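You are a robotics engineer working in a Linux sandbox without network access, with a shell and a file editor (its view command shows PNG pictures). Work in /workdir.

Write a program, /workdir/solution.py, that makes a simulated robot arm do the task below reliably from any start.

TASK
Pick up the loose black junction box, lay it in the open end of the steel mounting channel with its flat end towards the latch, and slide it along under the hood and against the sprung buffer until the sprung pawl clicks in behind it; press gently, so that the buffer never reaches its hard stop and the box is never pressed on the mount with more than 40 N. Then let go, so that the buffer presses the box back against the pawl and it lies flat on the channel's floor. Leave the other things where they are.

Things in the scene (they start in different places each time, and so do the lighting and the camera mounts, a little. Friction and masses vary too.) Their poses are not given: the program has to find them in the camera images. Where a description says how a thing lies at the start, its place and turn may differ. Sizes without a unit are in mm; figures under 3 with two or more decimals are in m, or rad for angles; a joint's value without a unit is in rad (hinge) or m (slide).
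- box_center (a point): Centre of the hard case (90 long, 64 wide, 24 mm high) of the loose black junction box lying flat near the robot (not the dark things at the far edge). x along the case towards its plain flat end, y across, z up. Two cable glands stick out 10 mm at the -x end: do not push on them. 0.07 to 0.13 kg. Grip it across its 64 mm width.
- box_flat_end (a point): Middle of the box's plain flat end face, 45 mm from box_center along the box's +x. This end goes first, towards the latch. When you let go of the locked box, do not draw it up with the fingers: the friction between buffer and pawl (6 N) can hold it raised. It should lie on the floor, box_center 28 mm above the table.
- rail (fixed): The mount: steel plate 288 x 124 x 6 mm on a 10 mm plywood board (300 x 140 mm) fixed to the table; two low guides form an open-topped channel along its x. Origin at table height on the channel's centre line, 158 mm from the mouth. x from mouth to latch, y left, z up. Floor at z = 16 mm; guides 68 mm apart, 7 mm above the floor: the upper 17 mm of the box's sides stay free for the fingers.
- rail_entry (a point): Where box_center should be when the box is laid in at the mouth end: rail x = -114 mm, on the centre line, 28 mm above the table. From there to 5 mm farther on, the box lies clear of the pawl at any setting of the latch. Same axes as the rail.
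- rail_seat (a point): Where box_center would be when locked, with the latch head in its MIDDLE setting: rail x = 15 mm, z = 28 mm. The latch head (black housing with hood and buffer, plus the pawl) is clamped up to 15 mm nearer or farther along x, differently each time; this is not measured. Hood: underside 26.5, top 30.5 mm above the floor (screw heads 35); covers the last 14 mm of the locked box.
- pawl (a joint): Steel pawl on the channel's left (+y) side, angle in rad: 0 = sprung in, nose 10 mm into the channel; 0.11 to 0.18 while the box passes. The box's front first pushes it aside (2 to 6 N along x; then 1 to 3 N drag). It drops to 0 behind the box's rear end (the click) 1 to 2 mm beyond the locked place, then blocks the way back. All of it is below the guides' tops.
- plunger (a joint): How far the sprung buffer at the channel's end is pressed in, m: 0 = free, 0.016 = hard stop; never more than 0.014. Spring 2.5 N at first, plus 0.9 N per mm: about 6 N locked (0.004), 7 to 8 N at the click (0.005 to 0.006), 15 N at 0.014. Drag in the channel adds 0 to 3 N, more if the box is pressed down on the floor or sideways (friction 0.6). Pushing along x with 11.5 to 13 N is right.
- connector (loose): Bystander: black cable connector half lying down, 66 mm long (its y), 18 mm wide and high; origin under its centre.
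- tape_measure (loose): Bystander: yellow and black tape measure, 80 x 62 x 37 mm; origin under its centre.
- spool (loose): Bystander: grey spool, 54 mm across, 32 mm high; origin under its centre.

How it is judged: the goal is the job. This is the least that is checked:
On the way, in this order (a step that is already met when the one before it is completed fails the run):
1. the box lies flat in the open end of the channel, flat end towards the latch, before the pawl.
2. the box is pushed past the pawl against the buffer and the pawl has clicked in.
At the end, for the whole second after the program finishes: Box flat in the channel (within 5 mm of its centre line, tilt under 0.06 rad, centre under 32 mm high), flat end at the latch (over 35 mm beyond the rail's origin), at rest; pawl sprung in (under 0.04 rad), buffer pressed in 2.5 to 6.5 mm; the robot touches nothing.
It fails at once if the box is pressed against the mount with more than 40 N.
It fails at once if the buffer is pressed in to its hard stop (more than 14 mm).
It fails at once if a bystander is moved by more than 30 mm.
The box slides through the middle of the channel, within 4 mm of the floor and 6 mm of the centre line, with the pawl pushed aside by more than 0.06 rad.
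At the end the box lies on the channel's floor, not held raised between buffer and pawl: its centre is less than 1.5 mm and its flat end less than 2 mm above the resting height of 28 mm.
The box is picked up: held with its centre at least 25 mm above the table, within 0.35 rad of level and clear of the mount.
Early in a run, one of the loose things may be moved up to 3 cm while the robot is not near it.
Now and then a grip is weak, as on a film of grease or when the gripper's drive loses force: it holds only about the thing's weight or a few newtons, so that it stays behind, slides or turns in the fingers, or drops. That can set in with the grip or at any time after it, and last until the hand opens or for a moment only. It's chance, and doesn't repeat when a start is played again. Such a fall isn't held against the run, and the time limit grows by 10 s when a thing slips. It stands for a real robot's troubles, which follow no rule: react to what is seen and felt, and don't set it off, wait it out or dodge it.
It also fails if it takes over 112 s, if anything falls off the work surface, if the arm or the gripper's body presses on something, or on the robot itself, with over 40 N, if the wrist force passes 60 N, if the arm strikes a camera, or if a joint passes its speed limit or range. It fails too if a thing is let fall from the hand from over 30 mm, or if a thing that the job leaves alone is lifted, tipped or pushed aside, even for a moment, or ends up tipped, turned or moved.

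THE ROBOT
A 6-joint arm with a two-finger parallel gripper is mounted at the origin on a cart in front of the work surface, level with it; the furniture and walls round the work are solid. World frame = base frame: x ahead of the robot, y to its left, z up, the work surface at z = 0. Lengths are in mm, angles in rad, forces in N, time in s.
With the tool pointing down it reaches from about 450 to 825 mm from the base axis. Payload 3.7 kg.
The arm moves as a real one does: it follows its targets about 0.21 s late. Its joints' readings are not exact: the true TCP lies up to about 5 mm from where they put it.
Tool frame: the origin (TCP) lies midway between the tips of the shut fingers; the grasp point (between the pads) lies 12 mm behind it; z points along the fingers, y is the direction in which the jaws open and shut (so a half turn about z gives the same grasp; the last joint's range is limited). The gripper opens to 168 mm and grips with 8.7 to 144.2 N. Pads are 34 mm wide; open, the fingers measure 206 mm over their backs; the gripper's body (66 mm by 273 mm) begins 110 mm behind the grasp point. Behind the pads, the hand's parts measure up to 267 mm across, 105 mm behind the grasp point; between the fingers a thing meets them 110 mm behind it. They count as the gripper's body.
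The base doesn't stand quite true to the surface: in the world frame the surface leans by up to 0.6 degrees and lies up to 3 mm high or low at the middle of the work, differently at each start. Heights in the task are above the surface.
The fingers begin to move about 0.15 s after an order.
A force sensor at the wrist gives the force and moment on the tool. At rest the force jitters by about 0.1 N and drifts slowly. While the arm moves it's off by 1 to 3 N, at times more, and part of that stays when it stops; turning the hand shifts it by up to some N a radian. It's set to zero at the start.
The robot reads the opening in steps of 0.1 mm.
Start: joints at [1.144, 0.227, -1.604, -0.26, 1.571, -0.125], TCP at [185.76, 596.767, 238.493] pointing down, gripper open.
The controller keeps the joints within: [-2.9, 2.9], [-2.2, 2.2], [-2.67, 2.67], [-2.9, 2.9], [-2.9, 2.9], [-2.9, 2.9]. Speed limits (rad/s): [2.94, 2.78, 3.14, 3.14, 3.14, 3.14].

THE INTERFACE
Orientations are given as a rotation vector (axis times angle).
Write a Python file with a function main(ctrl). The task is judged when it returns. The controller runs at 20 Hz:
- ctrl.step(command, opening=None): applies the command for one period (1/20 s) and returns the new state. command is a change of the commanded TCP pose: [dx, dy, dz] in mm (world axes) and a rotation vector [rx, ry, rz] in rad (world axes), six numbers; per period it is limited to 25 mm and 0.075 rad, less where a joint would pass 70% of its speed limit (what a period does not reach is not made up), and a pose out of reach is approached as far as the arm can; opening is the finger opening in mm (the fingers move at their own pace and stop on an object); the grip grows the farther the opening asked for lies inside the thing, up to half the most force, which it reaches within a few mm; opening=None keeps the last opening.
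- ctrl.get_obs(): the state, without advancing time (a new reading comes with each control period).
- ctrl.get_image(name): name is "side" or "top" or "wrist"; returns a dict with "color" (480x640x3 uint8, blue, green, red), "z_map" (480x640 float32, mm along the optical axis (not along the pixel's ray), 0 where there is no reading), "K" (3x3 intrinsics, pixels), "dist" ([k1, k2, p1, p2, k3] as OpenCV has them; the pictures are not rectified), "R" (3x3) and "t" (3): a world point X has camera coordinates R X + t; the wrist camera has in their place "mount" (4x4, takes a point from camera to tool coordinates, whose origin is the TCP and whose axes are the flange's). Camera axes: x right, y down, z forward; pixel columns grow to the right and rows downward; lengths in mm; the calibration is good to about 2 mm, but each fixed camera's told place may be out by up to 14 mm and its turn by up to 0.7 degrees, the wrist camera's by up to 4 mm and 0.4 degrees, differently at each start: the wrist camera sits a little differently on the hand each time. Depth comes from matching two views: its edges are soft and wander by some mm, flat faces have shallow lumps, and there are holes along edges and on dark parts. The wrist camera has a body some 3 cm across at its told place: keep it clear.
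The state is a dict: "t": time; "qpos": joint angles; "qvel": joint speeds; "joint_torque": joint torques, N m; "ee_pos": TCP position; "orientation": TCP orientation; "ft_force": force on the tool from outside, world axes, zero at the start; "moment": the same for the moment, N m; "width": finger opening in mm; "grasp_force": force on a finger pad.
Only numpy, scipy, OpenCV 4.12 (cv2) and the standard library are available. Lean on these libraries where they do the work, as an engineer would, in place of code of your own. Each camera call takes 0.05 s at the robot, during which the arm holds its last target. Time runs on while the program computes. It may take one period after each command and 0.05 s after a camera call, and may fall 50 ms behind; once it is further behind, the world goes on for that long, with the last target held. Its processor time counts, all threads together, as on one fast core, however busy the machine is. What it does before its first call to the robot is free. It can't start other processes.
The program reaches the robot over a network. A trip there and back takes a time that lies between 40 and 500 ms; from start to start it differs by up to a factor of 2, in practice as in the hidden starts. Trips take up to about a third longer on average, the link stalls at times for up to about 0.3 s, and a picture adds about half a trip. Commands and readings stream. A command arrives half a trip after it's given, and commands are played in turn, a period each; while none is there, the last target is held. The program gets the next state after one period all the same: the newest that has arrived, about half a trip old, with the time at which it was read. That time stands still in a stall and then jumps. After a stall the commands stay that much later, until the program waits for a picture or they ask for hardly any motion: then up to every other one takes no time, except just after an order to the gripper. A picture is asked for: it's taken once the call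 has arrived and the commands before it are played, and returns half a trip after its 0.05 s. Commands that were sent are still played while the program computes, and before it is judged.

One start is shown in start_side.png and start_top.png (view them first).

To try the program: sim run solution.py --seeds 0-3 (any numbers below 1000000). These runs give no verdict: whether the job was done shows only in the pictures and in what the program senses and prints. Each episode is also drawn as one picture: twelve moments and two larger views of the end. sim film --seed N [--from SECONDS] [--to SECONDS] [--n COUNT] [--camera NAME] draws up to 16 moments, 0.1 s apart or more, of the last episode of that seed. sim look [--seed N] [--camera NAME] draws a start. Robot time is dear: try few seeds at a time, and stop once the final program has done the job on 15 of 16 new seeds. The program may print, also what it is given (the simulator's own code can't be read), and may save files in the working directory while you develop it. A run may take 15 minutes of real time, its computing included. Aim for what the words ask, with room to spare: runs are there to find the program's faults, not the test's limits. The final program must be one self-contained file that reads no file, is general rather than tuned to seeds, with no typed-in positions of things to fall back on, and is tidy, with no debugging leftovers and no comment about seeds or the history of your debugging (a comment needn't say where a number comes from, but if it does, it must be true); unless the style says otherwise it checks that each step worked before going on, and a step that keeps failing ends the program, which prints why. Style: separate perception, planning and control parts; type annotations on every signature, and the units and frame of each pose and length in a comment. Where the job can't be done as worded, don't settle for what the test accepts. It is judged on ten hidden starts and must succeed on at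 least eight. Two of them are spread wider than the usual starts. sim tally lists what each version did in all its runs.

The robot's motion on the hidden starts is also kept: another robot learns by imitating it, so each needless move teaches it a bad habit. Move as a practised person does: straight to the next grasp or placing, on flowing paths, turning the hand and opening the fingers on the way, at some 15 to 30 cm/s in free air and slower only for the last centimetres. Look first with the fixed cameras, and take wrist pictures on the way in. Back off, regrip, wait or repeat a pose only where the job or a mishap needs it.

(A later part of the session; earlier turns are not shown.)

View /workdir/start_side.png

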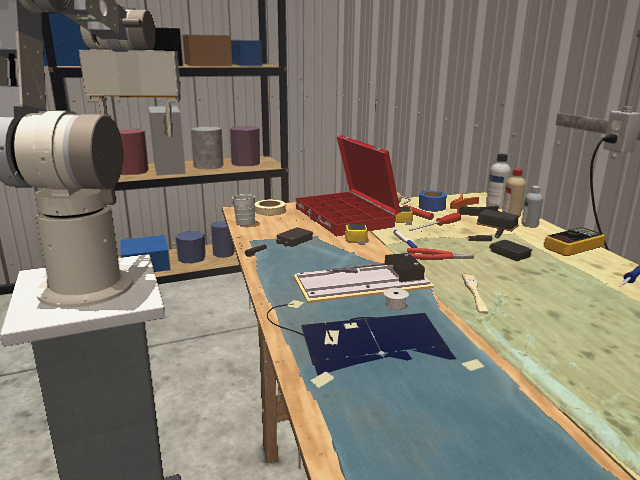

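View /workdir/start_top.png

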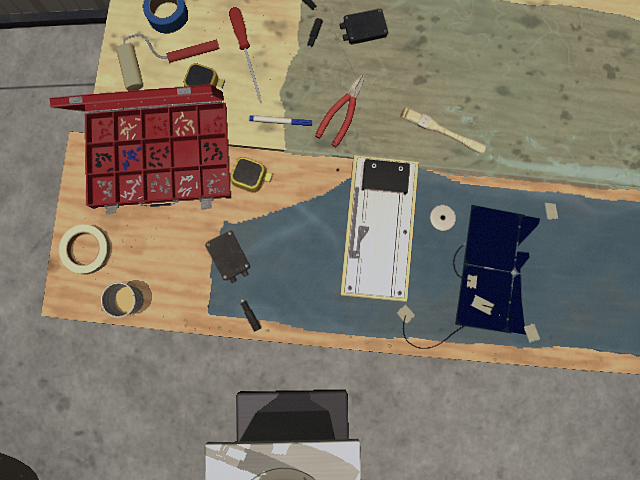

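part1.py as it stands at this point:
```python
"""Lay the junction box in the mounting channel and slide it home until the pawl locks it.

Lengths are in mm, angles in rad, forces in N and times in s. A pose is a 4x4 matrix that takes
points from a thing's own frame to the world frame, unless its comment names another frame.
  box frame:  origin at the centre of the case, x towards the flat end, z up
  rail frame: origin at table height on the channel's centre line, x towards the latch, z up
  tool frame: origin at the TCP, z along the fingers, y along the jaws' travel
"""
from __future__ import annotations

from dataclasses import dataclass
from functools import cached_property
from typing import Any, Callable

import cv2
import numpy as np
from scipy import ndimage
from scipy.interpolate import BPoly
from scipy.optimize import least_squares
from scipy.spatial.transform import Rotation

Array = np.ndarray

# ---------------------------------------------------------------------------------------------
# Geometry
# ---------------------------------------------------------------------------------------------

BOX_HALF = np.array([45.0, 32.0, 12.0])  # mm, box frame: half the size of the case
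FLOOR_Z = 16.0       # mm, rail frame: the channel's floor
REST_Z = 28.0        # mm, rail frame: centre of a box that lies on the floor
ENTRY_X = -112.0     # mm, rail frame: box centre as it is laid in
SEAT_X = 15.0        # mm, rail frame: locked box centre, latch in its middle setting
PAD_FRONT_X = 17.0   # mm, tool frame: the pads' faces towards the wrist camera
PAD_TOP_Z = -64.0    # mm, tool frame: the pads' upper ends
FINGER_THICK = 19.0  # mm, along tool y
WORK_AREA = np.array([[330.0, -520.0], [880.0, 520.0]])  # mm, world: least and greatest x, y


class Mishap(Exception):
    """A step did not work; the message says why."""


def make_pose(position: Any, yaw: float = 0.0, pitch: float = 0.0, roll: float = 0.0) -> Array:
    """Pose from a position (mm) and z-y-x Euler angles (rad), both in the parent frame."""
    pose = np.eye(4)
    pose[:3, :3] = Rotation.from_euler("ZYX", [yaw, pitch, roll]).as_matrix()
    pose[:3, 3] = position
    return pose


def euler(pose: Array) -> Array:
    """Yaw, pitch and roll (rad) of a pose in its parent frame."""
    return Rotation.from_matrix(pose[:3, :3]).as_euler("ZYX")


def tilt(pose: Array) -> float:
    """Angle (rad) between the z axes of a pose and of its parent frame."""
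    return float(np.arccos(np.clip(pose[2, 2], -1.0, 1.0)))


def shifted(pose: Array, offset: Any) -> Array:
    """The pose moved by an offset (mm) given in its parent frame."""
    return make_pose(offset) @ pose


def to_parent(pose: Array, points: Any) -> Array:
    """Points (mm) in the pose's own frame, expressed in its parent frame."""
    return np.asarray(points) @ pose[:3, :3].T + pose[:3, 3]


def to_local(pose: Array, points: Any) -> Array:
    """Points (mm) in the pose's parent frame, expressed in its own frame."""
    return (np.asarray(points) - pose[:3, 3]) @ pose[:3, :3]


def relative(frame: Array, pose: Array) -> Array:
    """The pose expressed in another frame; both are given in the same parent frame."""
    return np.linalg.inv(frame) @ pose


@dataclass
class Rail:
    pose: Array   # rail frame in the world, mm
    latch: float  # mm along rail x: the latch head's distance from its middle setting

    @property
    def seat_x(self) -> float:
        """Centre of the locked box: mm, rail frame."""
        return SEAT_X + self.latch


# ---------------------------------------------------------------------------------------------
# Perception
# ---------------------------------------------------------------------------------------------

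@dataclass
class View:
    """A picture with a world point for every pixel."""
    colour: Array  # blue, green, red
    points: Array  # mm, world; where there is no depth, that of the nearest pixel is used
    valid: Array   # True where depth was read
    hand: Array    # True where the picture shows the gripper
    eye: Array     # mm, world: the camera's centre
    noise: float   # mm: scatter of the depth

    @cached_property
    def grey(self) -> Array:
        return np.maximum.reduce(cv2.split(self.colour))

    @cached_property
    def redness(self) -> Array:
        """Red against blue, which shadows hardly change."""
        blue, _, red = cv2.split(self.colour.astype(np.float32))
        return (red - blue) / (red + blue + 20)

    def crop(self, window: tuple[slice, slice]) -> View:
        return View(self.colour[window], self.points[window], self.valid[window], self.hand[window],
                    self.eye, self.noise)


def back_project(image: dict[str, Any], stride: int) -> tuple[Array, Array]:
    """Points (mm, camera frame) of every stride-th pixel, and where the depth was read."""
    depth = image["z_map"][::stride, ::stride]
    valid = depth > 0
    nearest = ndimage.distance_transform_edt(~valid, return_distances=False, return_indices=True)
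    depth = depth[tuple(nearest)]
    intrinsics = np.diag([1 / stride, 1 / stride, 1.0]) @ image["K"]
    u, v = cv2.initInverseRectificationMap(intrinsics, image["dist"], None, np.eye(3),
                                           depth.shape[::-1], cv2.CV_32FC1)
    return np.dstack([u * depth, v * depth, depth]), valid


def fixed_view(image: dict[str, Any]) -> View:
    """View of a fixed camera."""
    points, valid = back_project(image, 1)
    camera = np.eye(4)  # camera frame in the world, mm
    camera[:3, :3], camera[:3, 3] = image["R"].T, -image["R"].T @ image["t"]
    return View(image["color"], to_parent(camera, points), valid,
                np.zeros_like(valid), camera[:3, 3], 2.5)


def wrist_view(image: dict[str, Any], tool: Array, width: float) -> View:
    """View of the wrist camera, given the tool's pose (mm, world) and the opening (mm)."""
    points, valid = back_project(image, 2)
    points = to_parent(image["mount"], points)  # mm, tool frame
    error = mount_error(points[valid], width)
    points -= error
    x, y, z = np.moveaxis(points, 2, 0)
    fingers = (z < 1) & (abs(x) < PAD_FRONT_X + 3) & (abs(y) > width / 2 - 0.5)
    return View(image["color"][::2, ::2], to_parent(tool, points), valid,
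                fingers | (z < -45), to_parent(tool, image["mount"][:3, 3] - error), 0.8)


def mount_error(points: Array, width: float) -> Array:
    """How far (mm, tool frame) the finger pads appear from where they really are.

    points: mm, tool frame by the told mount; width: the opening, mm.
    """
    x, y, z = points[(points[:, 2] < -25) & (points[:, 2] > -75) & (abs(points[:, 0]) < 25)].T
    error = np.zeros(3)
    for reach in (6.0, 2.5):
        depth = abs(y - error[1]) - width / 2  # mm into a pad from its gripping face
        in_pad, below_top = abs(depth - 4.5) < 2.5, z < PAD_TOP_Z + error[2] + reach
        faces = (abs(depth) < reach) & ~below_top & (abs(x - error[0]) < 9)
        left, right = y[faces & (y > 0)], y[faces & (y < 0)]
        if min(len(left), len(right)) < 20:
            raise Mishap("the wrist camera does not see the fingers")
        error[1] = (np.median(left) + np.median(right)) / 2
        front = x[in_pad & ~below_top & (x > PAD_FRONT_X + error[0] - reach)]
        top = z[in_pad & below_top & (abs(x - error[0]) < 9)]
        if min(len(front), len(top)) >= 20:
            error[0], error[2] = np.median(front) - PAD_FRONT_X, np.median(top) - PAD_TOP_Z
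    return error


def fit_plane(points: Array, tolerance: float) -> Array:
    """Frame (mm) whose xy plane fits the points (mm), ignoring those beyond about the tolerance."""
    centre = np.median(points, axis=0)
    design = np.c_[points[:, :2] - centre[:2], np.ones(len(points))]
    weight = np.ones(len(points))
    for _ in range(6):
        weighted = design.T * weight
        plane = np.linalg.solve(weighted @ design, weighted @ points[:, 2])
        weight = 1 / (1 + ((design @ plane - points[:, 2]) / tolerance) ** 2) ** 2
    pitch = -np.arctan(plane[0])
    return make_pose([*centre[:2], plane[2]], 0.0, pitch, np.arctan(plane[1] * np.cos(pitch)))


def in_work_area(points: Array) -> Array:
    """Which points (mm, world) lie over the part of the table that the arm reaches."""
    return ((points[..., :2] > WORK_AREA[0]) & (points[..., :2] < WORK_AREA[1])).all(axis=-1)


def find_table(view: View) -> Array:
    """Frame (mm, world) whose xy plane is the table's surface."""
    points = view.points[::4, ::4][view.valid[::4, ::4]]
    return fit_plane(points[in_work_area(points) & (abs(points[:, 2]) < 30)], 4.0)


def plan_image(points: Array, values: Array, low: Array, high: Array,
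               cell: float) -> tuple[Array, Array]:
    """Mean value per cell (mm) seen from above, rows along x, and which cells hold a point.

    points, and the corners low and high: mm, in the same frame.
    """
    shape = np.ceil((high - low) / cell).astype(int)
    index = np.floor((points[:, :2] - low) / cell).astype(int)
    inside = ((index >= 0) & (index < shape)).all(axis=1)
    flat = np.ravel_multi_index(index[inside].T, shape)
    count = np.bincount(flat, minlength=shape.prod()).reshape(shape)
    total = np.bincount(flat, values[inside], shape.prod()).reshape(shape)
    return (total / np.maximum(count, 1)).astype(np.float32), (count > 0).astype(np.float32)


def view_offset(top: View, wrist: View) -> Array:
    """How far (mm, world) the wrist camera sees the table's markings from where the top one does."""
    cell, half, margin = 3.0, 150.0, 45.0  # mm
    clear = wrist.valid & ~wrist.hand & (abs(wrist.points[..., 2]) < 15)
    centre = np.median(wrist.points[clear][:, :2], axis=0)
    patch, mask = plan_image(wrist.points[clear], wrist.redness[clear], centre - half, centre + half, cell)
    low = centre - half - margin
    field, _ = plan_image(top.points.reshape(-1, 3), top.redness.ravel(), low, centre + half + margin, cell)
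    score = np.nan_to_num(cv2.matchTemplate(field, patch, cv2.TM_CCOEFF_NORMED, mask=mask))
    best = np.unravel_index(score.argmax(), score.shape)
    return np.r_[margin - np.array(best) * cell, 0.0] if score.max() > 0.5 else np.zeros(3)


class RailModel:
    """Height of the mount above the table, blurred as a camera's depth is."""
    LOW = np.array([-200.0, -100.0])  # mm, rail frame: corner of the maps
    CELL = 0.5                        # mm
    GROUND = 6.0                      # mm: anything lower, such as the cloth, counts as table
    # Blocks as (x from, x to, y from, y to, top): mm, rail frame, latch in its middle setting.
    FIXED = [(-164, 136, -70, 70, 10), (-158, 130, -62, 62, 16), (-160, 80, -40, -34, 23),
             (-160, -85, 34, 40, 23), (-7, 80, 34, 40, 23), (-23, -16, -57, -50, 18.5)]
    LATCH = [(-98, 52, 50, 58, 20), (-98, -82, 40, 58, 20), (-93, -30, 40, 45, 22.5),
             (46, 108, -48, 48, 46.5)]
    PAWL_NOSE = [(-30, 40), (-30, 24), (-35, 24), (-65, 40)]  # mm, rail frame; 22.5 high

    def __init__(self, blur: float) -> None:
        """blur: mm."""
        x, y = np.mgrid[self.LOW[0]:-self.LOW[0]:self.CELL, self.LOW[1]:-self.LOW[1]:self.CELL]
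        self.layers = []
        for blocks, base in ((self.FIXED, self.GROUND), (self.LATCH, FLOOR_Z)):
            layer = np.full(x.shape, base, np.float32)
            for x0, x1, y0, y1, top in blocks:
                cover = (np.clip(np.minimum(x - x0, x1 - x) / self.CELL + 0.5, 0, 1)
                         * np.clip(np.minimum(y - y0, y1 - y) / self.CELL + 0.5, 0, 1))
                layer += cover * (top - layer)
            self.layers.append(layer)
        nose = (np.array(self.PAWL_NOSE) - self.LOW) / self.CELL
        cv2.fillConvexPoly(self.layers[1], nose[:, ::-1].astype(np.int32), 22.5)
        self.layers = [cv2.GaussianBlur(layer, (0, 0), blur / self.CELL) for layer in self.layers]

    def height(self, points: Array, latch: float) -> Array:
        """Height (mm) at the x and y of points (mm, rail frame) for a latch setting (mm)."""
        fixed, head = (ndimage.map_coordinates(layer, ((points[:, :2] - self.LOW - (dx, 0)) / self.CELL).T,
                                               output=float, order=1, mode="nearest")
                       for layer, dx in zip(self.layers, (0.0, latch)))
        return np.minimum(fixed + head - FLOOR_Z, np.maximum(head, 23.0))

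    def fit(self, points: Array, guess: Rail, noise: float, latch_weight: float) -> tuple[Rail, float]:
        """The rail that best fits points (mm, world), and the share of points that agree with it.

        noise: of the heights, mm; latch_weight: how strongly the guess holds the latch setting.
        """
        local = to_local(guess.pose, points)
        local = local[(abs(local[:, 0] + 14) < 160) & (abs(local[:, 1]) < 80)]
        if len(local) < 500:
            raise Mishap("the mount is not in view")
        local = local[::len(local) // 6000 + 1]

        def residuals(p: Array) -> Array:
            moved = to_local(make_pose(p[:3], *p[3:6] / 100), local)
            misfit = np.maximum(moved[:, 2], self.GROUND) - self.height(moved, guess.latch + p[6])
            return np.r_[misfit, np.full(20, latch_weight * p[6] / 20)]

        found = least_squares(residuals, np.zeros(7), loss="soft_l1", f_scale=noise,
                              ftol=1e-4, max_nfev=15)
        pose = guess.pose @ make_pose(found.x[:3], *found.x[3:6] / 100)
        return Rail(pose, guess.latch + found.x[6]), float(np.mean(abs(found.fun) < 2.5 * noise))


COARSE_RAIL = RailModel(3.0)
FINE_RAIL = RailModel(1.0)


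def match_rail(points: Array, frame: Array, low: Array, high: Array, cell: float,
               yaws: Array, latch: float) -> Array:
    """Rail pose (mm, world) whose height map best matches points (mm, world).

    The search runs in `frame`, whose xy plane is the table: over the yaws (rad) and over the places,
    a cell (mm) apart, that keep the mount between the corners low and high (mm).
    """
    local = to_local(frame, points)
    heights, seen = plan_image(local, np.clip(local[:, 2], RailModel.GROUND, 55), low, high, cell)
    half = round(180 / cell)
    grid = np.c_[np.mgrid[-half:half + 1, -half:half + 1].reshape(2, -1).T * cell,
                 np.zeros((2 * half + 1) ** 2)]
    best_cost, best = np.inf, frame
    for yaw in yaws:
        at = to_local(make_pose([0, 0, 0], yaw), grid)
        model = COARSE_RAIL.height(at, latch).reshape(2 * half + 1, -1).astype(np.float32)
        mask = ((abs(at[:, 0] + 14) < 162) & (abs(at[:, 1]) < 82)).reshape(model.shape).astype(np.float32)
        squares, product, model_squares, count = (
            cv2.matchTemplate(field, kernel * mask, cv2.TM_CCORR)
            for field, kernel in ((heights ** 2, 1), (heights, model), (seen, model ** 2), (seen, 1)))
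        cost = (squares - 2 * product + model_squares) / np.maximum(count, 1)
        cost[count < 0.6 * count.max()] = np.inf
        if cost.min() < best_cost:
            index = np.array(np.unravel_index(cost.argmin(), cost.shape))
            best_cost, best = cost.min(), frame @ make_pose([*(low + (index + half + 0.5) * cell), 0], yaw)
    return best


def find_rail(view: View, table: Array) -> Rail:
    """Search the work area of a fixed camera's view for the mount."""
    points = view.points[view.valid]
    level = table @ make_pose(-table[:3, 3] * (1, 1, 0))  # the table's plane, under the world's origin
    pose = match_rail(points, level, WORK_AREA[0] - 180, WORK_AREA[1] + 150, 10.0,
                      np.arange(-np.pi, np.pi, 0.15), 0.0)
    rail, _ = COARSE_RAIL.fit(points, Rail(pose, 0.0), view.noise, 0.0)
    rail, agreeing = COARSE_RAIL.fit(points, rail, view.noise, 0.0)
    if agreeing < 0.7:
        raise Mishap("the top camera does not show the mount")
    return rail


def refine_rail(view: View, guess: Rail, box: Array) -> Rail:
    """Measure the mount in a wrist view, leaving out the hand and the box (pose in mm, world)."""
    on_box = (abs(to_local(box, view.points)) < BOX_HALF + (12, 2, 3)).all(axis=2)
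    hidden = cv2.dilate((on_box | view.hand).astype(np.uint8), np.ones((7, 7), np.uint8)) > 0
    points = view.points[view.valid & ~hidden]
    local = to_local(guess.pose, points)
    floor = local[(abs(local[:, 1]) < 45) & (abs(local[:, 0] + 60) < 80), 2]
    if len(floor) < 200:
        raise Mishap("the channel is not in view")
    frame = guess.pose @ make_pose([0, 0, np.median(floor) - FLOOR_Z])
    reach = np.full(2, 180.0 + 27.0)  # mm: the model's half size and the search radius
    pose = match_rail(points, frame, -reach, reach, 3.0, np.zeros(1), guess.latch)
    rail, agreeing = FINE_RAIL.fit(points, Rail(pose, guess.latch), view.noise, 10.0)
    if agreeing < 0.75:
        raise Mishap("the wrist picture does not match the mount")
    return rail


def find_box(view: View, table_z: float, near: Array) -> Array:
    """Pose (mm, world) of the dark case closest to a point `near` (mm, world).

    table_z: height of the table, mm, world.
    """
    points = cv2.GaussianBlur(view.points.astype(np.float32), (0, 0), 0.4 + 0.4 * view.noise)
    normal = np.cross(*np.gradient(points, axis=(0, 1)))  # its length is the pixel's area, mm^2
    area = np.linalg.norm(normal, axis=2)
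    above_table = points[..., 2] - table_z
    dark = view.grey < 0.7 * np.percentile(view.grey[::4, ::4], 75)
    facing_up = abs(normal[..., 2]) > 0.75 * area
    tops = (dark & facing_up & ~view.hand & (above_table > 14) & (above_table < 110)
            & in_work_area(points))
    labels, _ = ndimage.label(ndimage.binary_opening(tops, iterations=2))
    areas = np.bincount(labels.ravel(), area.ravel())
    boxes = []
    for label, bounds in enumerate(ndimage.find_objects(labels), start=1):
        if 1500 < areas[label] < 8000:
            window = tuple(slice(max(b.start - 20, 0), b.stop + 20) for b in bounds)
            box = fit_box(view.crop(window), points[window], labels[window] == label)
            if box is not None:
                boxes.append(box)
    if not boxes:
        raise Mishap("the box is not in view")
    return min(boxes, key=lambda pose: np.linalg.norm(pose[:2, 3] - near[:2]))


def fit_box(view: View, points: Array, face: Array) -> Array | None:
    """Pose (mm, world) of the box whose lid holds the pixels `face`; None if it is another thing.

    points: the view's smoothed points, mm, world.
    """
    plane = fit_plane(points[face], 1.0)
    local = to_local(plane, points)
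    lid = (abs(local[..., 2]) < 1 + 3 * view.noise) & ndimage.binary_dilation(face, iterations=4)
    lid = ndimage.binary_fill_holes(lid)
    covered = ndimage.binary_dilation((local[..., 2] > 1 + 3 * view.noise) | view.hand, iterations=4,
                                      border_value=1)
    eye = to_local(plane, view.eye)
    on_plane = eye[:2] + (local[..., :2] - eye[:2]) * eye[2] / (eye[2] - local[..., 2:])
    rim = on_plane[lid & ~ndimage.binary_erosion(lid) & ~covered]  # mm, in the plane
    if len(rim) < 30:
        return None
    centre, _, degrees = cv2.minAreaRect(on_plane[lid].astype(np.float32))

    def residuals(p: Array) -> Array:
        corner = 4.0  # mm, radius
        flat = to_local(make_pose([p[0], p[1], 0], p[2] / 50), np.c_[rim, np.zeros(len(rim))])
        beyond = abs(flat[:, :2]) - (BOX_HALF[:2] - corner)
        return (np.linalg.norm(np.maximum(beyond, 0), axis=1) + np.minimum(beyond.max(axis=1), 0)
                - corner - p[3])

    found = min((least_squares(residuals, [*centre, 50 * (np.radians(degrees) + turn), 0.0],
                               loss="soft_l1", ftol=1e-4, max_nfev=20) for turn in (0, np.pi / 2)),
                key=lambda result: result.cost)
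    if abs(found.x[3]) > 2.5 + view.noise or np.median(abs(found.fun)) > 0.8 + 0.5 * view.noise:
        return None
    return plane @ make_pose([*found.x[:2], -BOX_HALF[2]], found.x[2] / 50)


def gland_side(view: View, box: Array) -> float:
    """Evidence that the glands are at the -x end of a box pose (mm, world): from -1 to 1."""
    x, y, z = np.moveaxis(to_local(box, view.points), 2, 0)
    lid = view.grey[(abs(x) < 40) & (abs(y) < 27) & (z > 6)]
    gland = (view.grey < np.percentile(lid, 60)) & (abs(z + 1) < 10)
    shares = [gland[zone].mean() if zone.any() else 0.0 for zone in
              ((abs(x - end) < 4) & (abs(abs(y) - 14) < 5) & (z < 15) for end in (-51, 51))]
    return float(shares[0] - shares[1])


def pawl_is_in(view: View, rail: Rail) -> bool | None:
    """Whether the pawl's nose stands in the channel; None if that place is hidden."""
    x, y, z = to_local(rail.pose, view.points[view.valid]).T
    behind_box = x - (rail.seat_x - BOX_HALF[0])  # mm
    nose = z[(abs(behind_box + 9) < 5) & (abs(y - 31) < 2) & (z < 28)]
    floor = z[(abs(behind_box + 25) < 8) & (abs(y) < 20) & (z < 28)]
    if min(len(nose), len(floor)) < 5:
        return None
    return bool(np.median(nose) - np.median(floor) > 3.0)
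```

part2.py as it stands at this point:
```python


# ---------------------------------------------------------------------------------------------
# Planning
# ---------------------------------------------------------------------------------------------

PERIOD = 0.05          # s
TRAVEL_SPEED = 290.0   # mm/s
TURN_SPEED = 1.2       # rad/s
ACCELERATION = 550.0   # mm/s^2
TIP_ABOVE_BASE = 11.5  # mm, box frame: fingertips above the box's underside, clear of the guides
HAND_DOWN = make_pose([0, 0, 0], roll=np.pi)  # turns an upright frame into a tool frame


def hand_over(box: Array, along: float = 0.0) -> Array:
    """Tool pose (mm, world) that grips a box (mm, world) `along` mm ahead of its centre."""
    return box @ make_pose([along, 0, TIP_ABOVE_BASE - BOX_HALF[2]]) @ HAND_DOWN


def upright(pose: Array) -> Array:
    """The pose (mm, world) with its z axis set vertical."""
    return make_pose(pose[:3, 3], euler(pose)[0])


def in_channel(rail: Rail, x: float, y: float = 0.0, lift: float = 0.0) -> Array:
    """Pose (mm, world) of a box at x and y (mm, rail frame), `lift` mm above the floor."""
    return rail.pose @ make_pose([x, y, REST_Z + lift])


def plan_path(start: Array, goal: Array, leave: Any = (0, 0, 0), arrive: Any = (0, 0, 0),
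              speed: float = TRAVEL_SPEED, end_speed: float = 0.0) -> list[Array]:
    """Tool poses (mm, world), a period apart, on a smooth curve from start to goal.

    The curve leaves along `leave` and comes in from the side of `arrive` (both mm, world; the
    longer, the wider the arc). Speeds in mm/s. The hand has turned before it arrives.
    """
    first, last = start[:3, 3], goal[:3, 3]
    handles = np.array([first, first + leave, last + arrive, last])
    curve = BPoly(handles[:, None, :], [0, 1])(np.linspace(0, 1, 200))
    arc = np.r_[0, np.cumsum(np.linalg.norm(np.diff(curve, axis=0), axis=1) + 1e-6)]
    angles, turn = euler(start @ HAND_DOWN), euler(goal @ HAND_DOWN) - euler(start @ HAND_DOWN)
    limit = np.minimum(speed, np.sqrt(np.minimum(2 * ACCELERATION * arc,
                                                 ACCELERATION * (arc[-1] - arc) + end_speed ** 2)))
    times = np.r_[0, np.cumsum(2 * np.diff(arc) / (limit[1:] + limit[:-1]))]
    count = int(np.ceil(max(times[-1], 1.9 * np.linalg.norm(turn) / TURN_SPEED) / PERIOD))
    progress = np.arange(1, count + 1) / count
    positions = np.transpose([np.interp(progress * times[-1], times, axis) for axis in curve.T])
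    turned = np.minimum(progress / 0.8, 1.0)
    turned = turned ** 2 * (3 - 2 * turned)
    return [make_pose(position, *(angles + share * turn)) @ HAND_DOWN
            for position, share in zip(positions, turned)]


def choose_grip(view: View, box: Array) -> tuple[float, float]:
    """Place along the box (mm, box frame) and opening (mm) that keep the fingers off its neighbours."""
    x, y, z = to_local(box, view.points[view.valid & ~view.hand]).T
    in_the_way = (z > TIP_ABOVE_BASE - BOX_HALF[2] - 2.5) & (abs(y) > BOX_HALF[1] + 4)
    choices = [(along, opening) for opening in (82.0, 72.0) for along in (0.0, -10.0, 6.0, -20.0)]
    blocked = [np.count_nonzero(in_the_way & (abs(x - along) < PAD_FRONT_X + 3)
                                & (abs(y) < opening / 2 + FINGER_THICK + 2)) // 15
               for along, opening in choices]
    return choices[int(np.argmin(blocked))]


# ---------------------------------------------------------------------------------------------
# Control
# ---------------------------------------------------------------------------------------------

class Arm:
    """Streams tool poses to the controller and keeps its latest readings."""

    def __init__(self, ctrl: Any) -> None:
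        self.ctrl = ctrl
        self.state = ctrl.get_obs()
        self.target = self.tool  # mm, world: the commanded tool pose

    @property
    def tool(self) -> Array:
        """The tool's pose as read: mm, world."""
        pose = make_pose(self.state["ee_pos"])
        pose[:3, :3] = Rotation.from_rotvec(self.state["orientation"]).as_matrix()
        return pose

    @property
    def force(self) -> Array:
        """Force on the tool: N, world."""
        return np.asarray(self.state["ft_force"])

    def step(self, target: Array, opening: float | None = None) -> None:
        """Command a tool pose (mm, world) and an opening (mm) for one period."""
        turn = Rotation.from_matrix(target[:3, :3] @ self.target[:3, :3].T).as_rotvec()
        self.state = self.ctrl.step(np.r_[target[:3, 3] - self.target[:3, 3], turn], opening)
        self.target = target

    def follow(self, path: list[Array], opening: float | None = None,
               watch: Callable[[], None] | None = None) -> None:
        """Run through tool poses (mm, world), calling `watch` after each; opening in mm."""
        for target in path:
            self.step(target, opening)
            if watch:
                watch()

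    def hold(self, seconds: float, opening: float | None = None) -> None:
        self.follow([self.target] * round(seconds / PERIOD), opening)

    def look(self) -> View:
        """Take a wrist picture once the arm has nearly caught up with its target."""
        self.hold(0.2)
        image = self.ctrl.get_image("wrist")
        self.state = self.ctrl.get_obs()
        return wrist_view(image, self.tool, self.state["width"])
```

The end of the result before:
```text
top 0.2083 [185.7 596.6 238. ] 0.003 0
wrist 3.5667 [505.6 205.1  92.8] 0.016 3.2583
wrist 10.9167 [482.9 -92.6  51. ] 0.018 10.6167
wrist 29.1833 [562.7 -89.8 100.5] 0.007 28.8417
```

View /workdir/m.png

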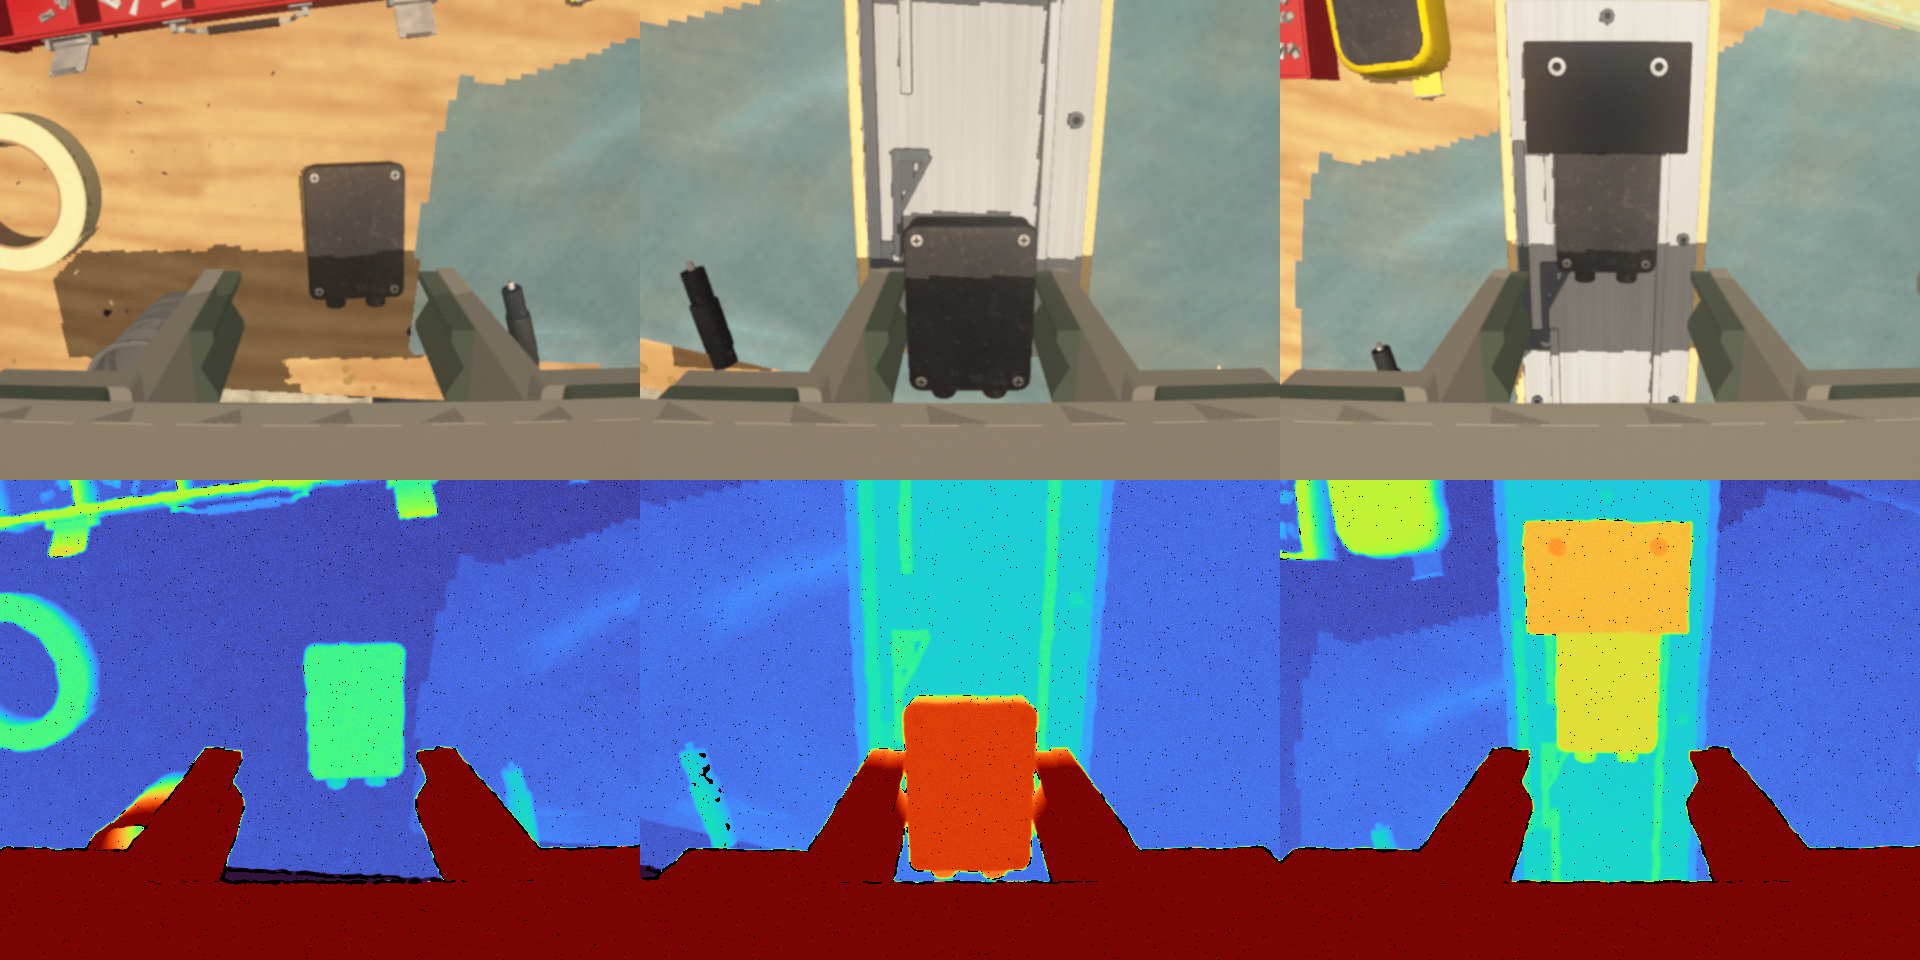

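```bash
cd /workdir; python3 - <<'E'
s=open('part1.py').read()
a=s.index("def find_box");b=s.index("def fit_box")
s=s[:a]+'''def find_box(view: View, rail: Rail, expected: Array | None = None) -> Array:
    """Pose (mm, world) of the box.

    Of several dark cases, the one closest to the expected pose (mm, world) is taken; with no
    expectation, the one closest to the robot that lies flat on the table.
    """
    points = cv2.GaussianBlur(view.points.astype(np.float32), (0, 0), 0.4 + 0.4 * view.noise)
    normal = np.cross(*np.gradient(points, axis=(0, 1)))  # its length is the pixel's area, mm^2
    area = np.linalg.norm(normal, axis=2)
    above_table = to_local(rail.pose, points)[..., 2]
    dark = view.grey < 0.7 * np.percentile(view.grey[::4, ::4], 75)
    facing_up = abs(normal[..., 2]) > 0.75 * area
    tops = (dark & facing_up & ~view.hand & (above_table > 12) & (above_table < 110)
            & in_work_area(points))
    labels, _ = ndimage.label(ndimage.binary_opening(tops, iterations=2))
    areas = np.bincount(labels.ravel(), area.ravel())
    hood = to_parent(rail.pose, [77 + rail.latch, 0, 0])[:2]  # mm, world
    boxes = []
    for label, bounds in enumerate(ndimage.find_objects(labels), start=1):
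        if 1500 < areas[label] < 8000:
            window = tuple(slice(max(b.start - 20, 0), b.stop + 20) for b in bounds)
            box = fit_box(view.crop(window), points[window], labels[window] == label)
            if box is not None and np.linalg.norm(box[:2, 3] - hood) > 40:
                boxes.append(box)
    if not boxes:
        raise Mishap("the box is not in view")
    if expected is None:
        box = min(boxes, key=lambda pose: np.linalg.norm(pose[:2, 3])
                  + 30 * abs(relative(rail.pose, pose)[2, 3] - BOX_HALF[2]))
        habit = 0.0
    else:
        box = min(boxes, key=lambda pose: np.linalg.norm(pose[:2, 3] - expected[:2, 3]))
        habit = 0.3 * box[:3, 0] @ expected[:3, 0]
    return box if gland_side(view, box) + habit > 0 else box @ make_pose([0, 0, 0], np.pi)


'''+s[b:]
s=s.replace("habit","prior")
open('part1.py','w').write(s)

s=open('part2.py').read()
a=s.index("def choose_grip");b=s.index("# ------",a)
s=s[:a]+'''def viewpoint(box: Array, back: float = 5.0, height: float = 80.0) -> Array:
    """Tool pose for a look at a box (both mm, world), `back` mm behind and `height` mm over the grip."""
    return shifted(hand_over(upright(box), -back), [0, 0, height])


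def choose_grip(view: View, box: Array) -> tuple[Array, float]:
    """Tool pose (mm, world) and opening (mm) that keep the fingers off the box's neighbours."""
    clear_of_hand = ~ndimage.binary_dilation(view.hand, iterations=4)
    x, y, z = to_local(box, view.points[view.valid & clear_of_hand]).T
    beside = (abs(y) > BOX_HALF[1] + 4) & (abs(y) < 70) & (abs(x) < 45)
    x, y, above_tips = x[beside], y[beside], z[beside] + BOX_HALF[2] - TIP_ABOVE_BASE

    def blocked(choice: tuple[float, float, float]) -> int:
        along, higher, opening = choice
        return np.count_nonzero((abs(x - along) < PAD_FRONT_X + 3) & (above_tips > higher - 2)
                                & (abs(y) < opening / 2 + FINGER_THICK + 2)) // 15

    along, higher, opening = min(((along, higher, opening) for higher in (0.0, 3.5, 7.0)
                                  for opening in (OPEN, 72.0) for along in (0.0, -10.0, 4.0, -20.0)),
                                 key=blocked)
    return hand_over(box @ make_pose([0, 0, higher]), along), opening


def grip_is_sound(grip: Array) -> bool:
    """Whether a tool pose (mm, box frame) keeps the fingers off guides and hood and can push the box."""
    along, _, tips = grip[:3, 3] + (0, 0, BOX_HALF[2])
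    return -25 < along < 5.5 and 9 < tips < 17 and tilt(grip @ HAND_DOWN) < 0.08


def lies_in_channel(box: Array, rail: Rail) -> bool:
    """Whether a box (mm, world) is between the guides, flat end towards the latch."""
    local = relative(rail.pose, box)
    x, y, z = local[:3, 3]
    leeway = 5.0 if x > rail.seat_x - 15 else 2.0  # mm; the buffer can hold the box raised
    return (ENTRY_X - 8 < x < rail.seat_x + 15 and abs(y) < 4 and z < REST_Z + leeway
            and abs(euler(local)[0]) < 0.1)


def is_locked(view: View, box: Array, rail: Rail) -> bool:
    """Whether a box (mm, world) lies on the floor at its seat with the pawl behind it."""
    local = relative(rail.pose, box)
    centre, flat_end = to_parent(local, [[0, 0, 0], [BOX_HALF[0], 0, 0]])  # mm, rail frame
    return (lies_in_channel(box, rail) and abs(centre[0] - rail.seat_x) < 4 and pawl_is_in(view, rail)
            and centre[2] < REST_Z + 1.2 and flat_end[2] < REST_Z + 1.6)


'''+s[b:]
s=s.replace("HAND_DOWN = make","OPEN = 82.0            # mm: opening that passes over the box\nHAND_DOWN = make")
s=s.replace("self.hold(0.2)","self.hold(0.15)")
s=s.replace('''    def look(self)''','''    def await_fingers(self, opening: float, done: Callable[[], bool]) -> bool:
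        """Order an opening (mm) and stand until `done`; False if that takes too long."""
        for _ in range(round(2.0 / PERIOD)):
            self.step(self.target, opening)
            if done():
                return True
        return False

    def rezero(self) -> None:
        """With the arm at rest in free air, take the pose it reads as the one commanded."""
        self.state = self.ctrl.get_obs()
        self.target = self.tool

    def look(self)''')
s=s.replace('''class Arm:''','''FIRM = 60.0         # mm: opening asked for to carry the box
HOVER = 27.0        # mm above the floor from where the channel is measured
CREEP_FROM = 2.2    # mm above the floor from where the box is lowered by feel
TOUCH_FORCE = 1.5   # N: the box is on the floor
PUSH_FORCE = 12.0   # N along the channel
BUFFER_RATE = 0.9   # N/mm
PUSH_RANGE = (5.0, 7.5)  # mm beyond the seat: past the click, short of the hard stop
FORCE_LIMIT = 25.0  # N: something is in the way
ATTEMPTS = 6


class Arm:''')
s+='''

class Job:
    """The steps of the task. Each checks its result and raises Mishap if it did not work."""

    def __init__(self, ctrl: Any) -> None:
        self.arm = Arm(ctrl)
        self.home = self.arm.target  # mm, world: a tool pose out of the top camera's way
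        self.top: View | None = fixed_view(ctrl.get_image("top"))  # until the wrist has seen the table
        self.rail = find_rail(self.top, find_table(self.top))
        self.box = find_box(self.top, self.rail)  # mm, world: where the box is believed to be
        self.grip = hand_over(np.eye(4))  # mm, box frame: the tool's pose on the held box
        self.light = FIRM  # mm: opening at which the box slips in the fingers before it is pressed hard
        self.tare = np.zeros(3)  # N, world: the force reading without contact

    def run(self) -> None:
        """Work until the box is seen locked, starting again from a look at the box after a mishap."""
        for attempt in range(ATTEMPTS + 1):
            view = self.look_at_box()
            if is_locked(view, self.box, self.rail):
                print("The box is locked and lies on the floor.")
                return
            if attempt == ATTEMPTS:
                break
            try:
                self.grasp(view)
                if lies_in_channel(self.box, self.rail):
                    self.slide_home(0.0)
                else:
                    self.carry()
                    self.slide_home(self.lay_in())
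            except Mishap as mishap:
                print(f"Attempt {attempt + 1}: {mishap}.")
            self.release()
        raise Mishap(f"the box is not locked after {ATTEMPTS} attempts")

    def held_box(self) -> Array:
        """Pose of the box by the arm's readings: mm, world."""
        return self.arm.tool @ np.linalg.inv(self.grip)

    def contact_force(self) -> Array:
        """Force on the box: N, rail axes."""
        return (self.arm.force - self.tare) @ self.rail.pose[:3, :3]

    def watch_force(self) -> None:
        if np.linalg.norm(self.arm.force - self.tare) > FORCE_LIMIT:
            self.arm.follow(plan_path(self.arm.target, self.arm.tool))
            raise Mishap("the hand met an obstacle")

    def watch_load(self) -> None:
        """Keep track of the carried box."""
        if self.arm.state["width"] < 2 * BOX_HALF[1] - 2:
            raise Mishap("the box slipped out of the fingers")
        self.box = self.held_box()
        self.watch_force()

    def move_to(self, goal: Array, opening: float) -> None:
        """Move the empty hand to a pose (mm, world), rising first if it is low; opening in mm."""
        start = self.arm.target
        rise = np.clip(goal[2, 3] - start[2, 3], 0, 70)  # mm
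        dive = np.clip(start[2, 3] - goal[2, 3], 0, 60)  # mm
        self.arm.follow(plan_path(start, goal, [0, 0, rise], [0, 0, dive]), opening)

    def look_at_box(self) -> View:
        """Measure the box, and the mount if the box is on it, from above."""
        on_mount = abs(to_local(self.rail.pose, self.box[:3, 3])[1]) < 10
        self.move_to(viewpoint(self.rest_pose(), 45.0 if on_mount else 5.0), OPEN)
        try:
            return self.measure_box()
        except Mishap as mishap:
            print(f"Looking again with the top camera: {mishap}.")
        self.move_to(self.home, OPEN)
        self.arm.hold(0.3)
        self.box = find_box(fixed_view(self.arm.ctrl.get_image("top")), self.rail, self.box)
        self.move_to(viewpoint(self.box), OPEN)
        return self.measure_box()

    def rest_pose(self) -> Array:
        """Where the box (mm, world) is once it is let go: at most as high as on the guides."""
        above_rest = relative(self.rail.pose, self.box)[2, 3] - (REST_Z + 7)
        return shifted(self.box, [0, 0, -max(above_rest, 0.0)])

    def measure_box(self) -> View:
        view = self.arm.look()
        if self.top is not None:
            self.rail.pose = shifted(self.rail.pose, view_offset(self.top, view))
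            self.top = None
        self.box = find_box(view, self.rail, self.box)
        x, y, z = to_local(self.rail.pose, self.box[:3, 3])
        if abs(y) < 20 and x > -150 and z > FLOOR_Z:
            self.rail = refine_rail(view, self.rail, self.box)
        return view

    def grasp(self, view: View) -> None:
        arm = self.arm
        goal, opening = choose_grip(view, self.box)
        self.grip = relative(self.box, goal)
        arm.rezero()
        self.tare = arm.force
        arm.follow(plan_path(arm.target, goal, arrive=-50 * goal[:3, 2]), opening, self.watch_force)
        arm.hold(0.15)
        if not arm.await_fingers(FIRM, lambda: arm.state["grasp_force"] > 45):
            raise Mishap("the fingers got no firm grip")
        if abs(arm.state["width"] - 2 * BOX_HALF[1]) > 2:
            raise Mishap("the fingers are not square on the box's sides")
        self.light = min(arm.state["width"], 2 * BOX_HALF[1]) - 0.25

    def carry(self) -> None:
        """Lift the box and bring it over the channel's open end."""
        goal = in_channel(self.rail, ENTRY_X, lift=HOVER) @ self.grip
        self.arm.follow(plan_path(self.arm.target, goal, [0, 0, 85], [0, 0, 20]), FIRM, self.watch_load)

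    def lay_in(self) -> float:
        """Lower the box between the guides; returns its lift (mm) at which it touched the floor."""
        arm = self.arm
        view, tool = arm.look(), arm.tool
        self.watch_load()
        try:
            self.box = find_box(view, self.rail, self.box)
            sound = grip_is_sound(relative(self.box, tool))
        except Mishap:
            sound = False
        self.rail = refine_rail(view, self.rail, self.box)
        if not sound:
            self.box[:3, :3] = (tool @ HAND_DOWN)[:3, :3]  # the floor will turn it level with the hand
        self.grip = relative(self.box, tool)
        arm.rezero()
        self.tare = arm.force
        arm.follow(plan_path(arm.target, in_channel(self.rail, ENTRY_X, lift=CREEP_FROM) @ self.grip,
                             arrive=[0, 0, 20], speed=120.0 if sound else 25.0),
                   self.light, self.watch_load)
        if not sound:
            arm.hold(0.3)
            raise Mishap("the box has shifted in the fingers")
        return self.touch_down()

    def touch_down(self) -> float:
        """Lower the box until it is felt on the floor; returns its lift (mm) there."""
        for lift in np.arange(CREEP_FROM, -4.0, -2.5 * PERIOD):
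            self.arm.step(in_channel(self.rail, ENTRY_X, lift=lift) @ self.grip)
            self.watch_load()
            read = relative(self.rail.pose, self.box)[2, 3] - REST_Z
            if self.contact_force()[2] > (TOUCH_FORCE if read < CREEP_FROM + 1 else 4 * TOUCH_FORCE):
                if read > CREEP_FROM + 0.5:
                    raise Mishap("the box touched down too early")
                return read
        raise Mishap("the box was not felt on the floor")

    def slide_home(self, lift: float) -> None:
        """Slide the box along the floor, `lift` mm above the floor as seen, and press it on the buffer."""
        arm, rail = self.arm, self.rail
        x = relative(rail.pose, arm.target @ np.linalg.inv(self.grip))[0, 3]  # mm, rail frame
        y, speed = 0.0, 0.0  # mm, rail frame; mm/s
        least, most = rail.seat_x + np.array(PUSH_RANGE)
        for _ in range(round(8.0 / PERIOD)):
            back, side, up = self.contact_force() * (-1, 1, 1)
            read_x = relative(rail.pose, self.box)[0, 3]
            # The readings are late, so the end of the push is predicted from the buffer's spring rate.
            end = np.clip(read_x + 1.0 + (PUSH_FORCE - back) / BUFFER_RATE, least, most)
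            if read_x > least - 1.5 and (back > PUSH_FORCE - 0.5 or read_x > most - 1.5):
                if back < 6.0:
                    raise Mishap("the buffer was not felt")
                return
            to_hood = max(rail.seat_x - 16 - x, 0.0)  # mm
            speed = min(speed + 300 * PERIOD, 110.0, np.sqrt(18.0 ** 2 + 400 * to_hood))
            x += np.clip(end - x, 0, speed * PERIOD)
            y += 0.02 * (side - np.clip(side, -4, 4))  # give way to the guides
            lift += 0.003 * (up - TOUCH_FORCE) + 0.006 * max(up - 5, 0)  # stay lightly on the floor
            arm.step(in_channel(rail, x, y, lift) @ self.grip, self.light)
            self.watch_load()
        raise Mishap("the box does not slide home")

    def release(self) -> None:
        """Open the fingers, standing still so that they do not draw the box up."""
        if not self.arm.await_fingers(OPEN, lambda: self.arm.state["width"] > 2 * BOX_HALF[1] + 2):
            raise Mishap("the fingers do not open")


def main(ctrl: Any) -> None:
    try:
        Job(ctrl).run()
    except Mishap as mishap:
        print(f"Stopped: {mishap}.")
'''
open('part2.py','w').write(s)
s=open('part1.py').read()
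s=s.replace('''rail: Rail) -> bool | None:
    """Whether the pawl's nose stands in the channel; None if that place is hidden."""''','''rail: Rail) -> bool:
    """Whether the pawl's nose is seen standing in the channel."""''').replace('''    if min(len(nose), len(floor)) < 5:
        return None
    return bool(np.median(nose) - np.median(floor) > 3.0)''','''    return min(len(nose), len(floor)) >= 5 and np.median(nose) - np.median(floor) > 3.0''')
open('part1.py','w').write(s)
E
cat part1.py part2.py > solution.py
cat > trace.py <<'E'

np.set_printoptions(precision=3,suppress=True,linewidth=200)
def _sh(p): return np.r_[p[:3,3],euler(p)]
def _wrap(n):
    f=getattr(Job,n)
    def g(self,*a):
        try:
            r=f(self,*a)
        finally:
            s=self.arm.state
            print('%5.2f %-11s'%(s['t'],n),'box',_sh(relative(self.rail.pose,self.box)),'seat %.1f'%self.rail.seat_x,'F',self.contact_force().round(1),'g %.0f w %.1f'%(s['grasp_force'],s['width']), 'rail %s grip %s'%(_sh(self.rail.pose),_sh(self.grip@HAND_DOWN)) if n in('__init__','lay_in','measure_box') else '')
        return r
    setattr(Job,n,g)
for _n in ('__init__','measure_box','grasp','carry','lay_in','slide_home'): _wrap(_n)
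E
cat > mk.sh <<'E'
cat solution.py trace.py $1 logwrap.py > dev.py
E
sh mk.sh; sim run dev.py --seeds 2-4
```

```text
seed 2: ran (16.11 s, 0.62 s of it while the program computed)
  peaks (forces smoothed over 0.04 s; joint_speed as a share of its limit): {'wrist_N': 15.57, 'joint_speed': 0.23}
  printed:
     0.00 __init__    box [-152.102  236.009   10.864   -0.184   -0.004   -0.031] seat 22.0 F [0. 0. 0.] g 0 w 168.0 rail [619.434 -78.962   6.026  -0.258  -0.003   0.018] grip [ 0.   0.  -0.5  0.   0.  -0. ]
     3.83 measure_box box [-139.056  250.126    4.969   -0.214   -0.002   -0.011] seat 22.0 F [-0.6 -0.2  0.2] g 0 w 82.1 rail [613.434 -84.962   6.026  -0.258  -0.003   0.018] grip [ 0.   0.  -0.5  0.   0.  -0. ]
     5.58 grasp       box [-139.056  250.126    4.969   -0.214   -0.002   -0.011] seat 22.0 F [-0.7 -0.   1. ] g 72 w 63.7 
     7.39 carry       box [-112.735   17.096   64.429   -0.006   -0.003   -0.001] seat 22.0 F [-0.3 -0.7 -1.2] g 72 w 63.7 
     9.45 lay_in      box [-111.743   -0.833   28.843   -0.001   -0.001   -0.   ] seat 19.3 F [-1.1  0.3  4.7] g 21 w 63.9 rail [610.153 -85.598   1.584  -0.277  -0.004   0.005] grip [ 0.81  -0.199 -1.941  0.001 -0.001 -0.   ]
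    12.68 slide_home  box [25.333 -0.223 29.123 -0.     0.002  0.001] seat 19.3 F [-11.7   3.6   5.8] g 21 w 63.9 
    14.63 measure_box box [18.488 -2.336 28.442 -0.004 -0.001  0.001] seat 19.1 F [-0.1  0.4  1.1] g 0 w 82.1 rail [609.664 -84.091   1.691  -0.278  -0.002   0.005] grip [ 0.81  -0.199 -1.941  0.001 -0.001 -0.   ]
    The box is locked and lies on the floor.
    log 51685
seed 3: ran (21.28 s, 0.68 s of it while the program computed)
  peaks (forces smoothed over 0.04 s; joint_speed as a share of its limit): {'wrist_N': 21.4, 'joint_speed': 0.2}
  printed:
     0.00 __init__    box [-82.964 341.346  12.09    0.013  -0.025   0.012] seat 0.8 F [0. 0. 0.] g 0 w 168.0 rail [ 561.974 -207.994    2.27    -0.065   -0.003   -0.008] grip [ 0.   0.  -0.5  0.   0.  -0. ]
     3.90 measure_box box [-59.782 336.515  12.779   0.045  -0.008   0.016] seat 0.8 F [ 0.  -0.3 -0. ] g 0 w 82.1 rail [ 564.974 -198.994    2.27    -0.065   -0.003   -0.008] grip [ 0.   0.  -0.5  0.   0.  -0. ]
     5.66 grasp       box [-59.782 336.515  12.779   0.045  -0.008   0.016] seat 0.8 F [ 0.3 -0.9  1.4] g 72 w 63.7 
     7.74 carry       box [-107.682   24.433   64.544   -0.001   -0.001   -0.   ] seat 0.8 F [-0.4 -1.  -1. ] g 72 w 63.7 
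     9.78 lay_in      box [-111.792   -0.4     29.476   -0.001   -0.001    0.   ] seat 8.4 F [-2.6  4.3  9.5] g 21 w 63.9 rail [ 563.025 -200.091   -1.152   -0.075   -0.013    0.004] grip [-0.697 -0.25  -1.222  0.009 -0.    -0.003]
    17.78 slide_home  box [10.986  0.377 29.927 -0.001  0.006 -0.001] seat 8.4 F [-11.8   2.6   2. ] g 21 w 63.9 
    Attempt 1: the box does not slide home.
    19.75 measure_box box [ 3.618 -1.044 28.604 -0.016 -0.004  0.004] seat 5.4 F [0.  0.1 1.4] g 0 w 82.1 rail [ 558.996 -197.452   -0.151   -0.078   -0.011    0.006] grip [-0.697 -0.25  -1.222  0.009 -0.    -0.003]
    The box is locked and lies on the floor.
    log 71590
seed 4: ran (16.39 s, 0.56 s of it while the program computed)
  peaks (forces smoothed over 0.04 s; joint_speed as a share of its limit): {'wrist_N': 13.52, 'joint_speed': 0.2}
  printed:
     0.00 __init__    box [-249.886  287.444   12.793    0.665    0.001    0.019] seat 21.3 F [0. 0. 0.] g 0 w 168.0 rail [ 644.957 -220.274  -10.464   -0.276    0.002   -0.002] grip [ 0.   0.  -0.5  0.   0.  -0. ]
     3.97 measure_box box [-247.372  288.385   27.065    0.673    0.002    0.005] seat 21.3 F [-0.1  0.5 -0.2] g 0 w 82.1 rail [ 656.957 -226.274  -10.464   -0.276    0.002   -0.002] grip [ 0.   0.  -0.5  0.   0.  -0. ]
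     5.67 grasp       box [-247.372  288.385   27.065    0.673    0.002    0.005] seat 21.3 F [-1.4 -0.6  5.5] g 72 w 63.7 
     7.71 carry       box [-122.087   21.542   64.669    0.007    0.001    0.001] seat 21.3 F [ 1.4  0.1 -0.3] g 72 w 63.7 
     9.68 lay_in      box [-111.973   -0.83    28.843   -0.001    0.      -0.   ] seat 19.1 F [-0.9  0.   4.5] g 21 w 63.9 rail [ 659.594 -226.884    5.335   -0.275    0.002   -0.002] grip [-0.338 -0.076 -1.135 -0.009 -0.003  0.   ]
    12.83 slide_home  box [25.279 -0.656 29.373 -0.001  0.002 -0.   ] seat 19.1 F [-10.2  -1.    5.9] g 21 w 63.9 
    14.88 measure_box box [17.126 -1.003 28.613 -0.017 -0.     0.009] seat 19.8 F [ 0.2 -0.2  0.9] g 0 w 82.1 rail [ 658.108 -224.945    5.385   -0.274    0.003   -0.002] grip [-0.338 -0.076 -1.135 -0.009 -0.003  0.   ]
    The box is locked and lies on the floor.
    log 56434
seed 2 drawn, picture: /workdir/pics/film_6_2.png
seed 3 drawn, picture: /workdir/pics/film_6_3.png
seed 4 drawn, picture: /workdir/pics/film_6_4.png
3 run
```

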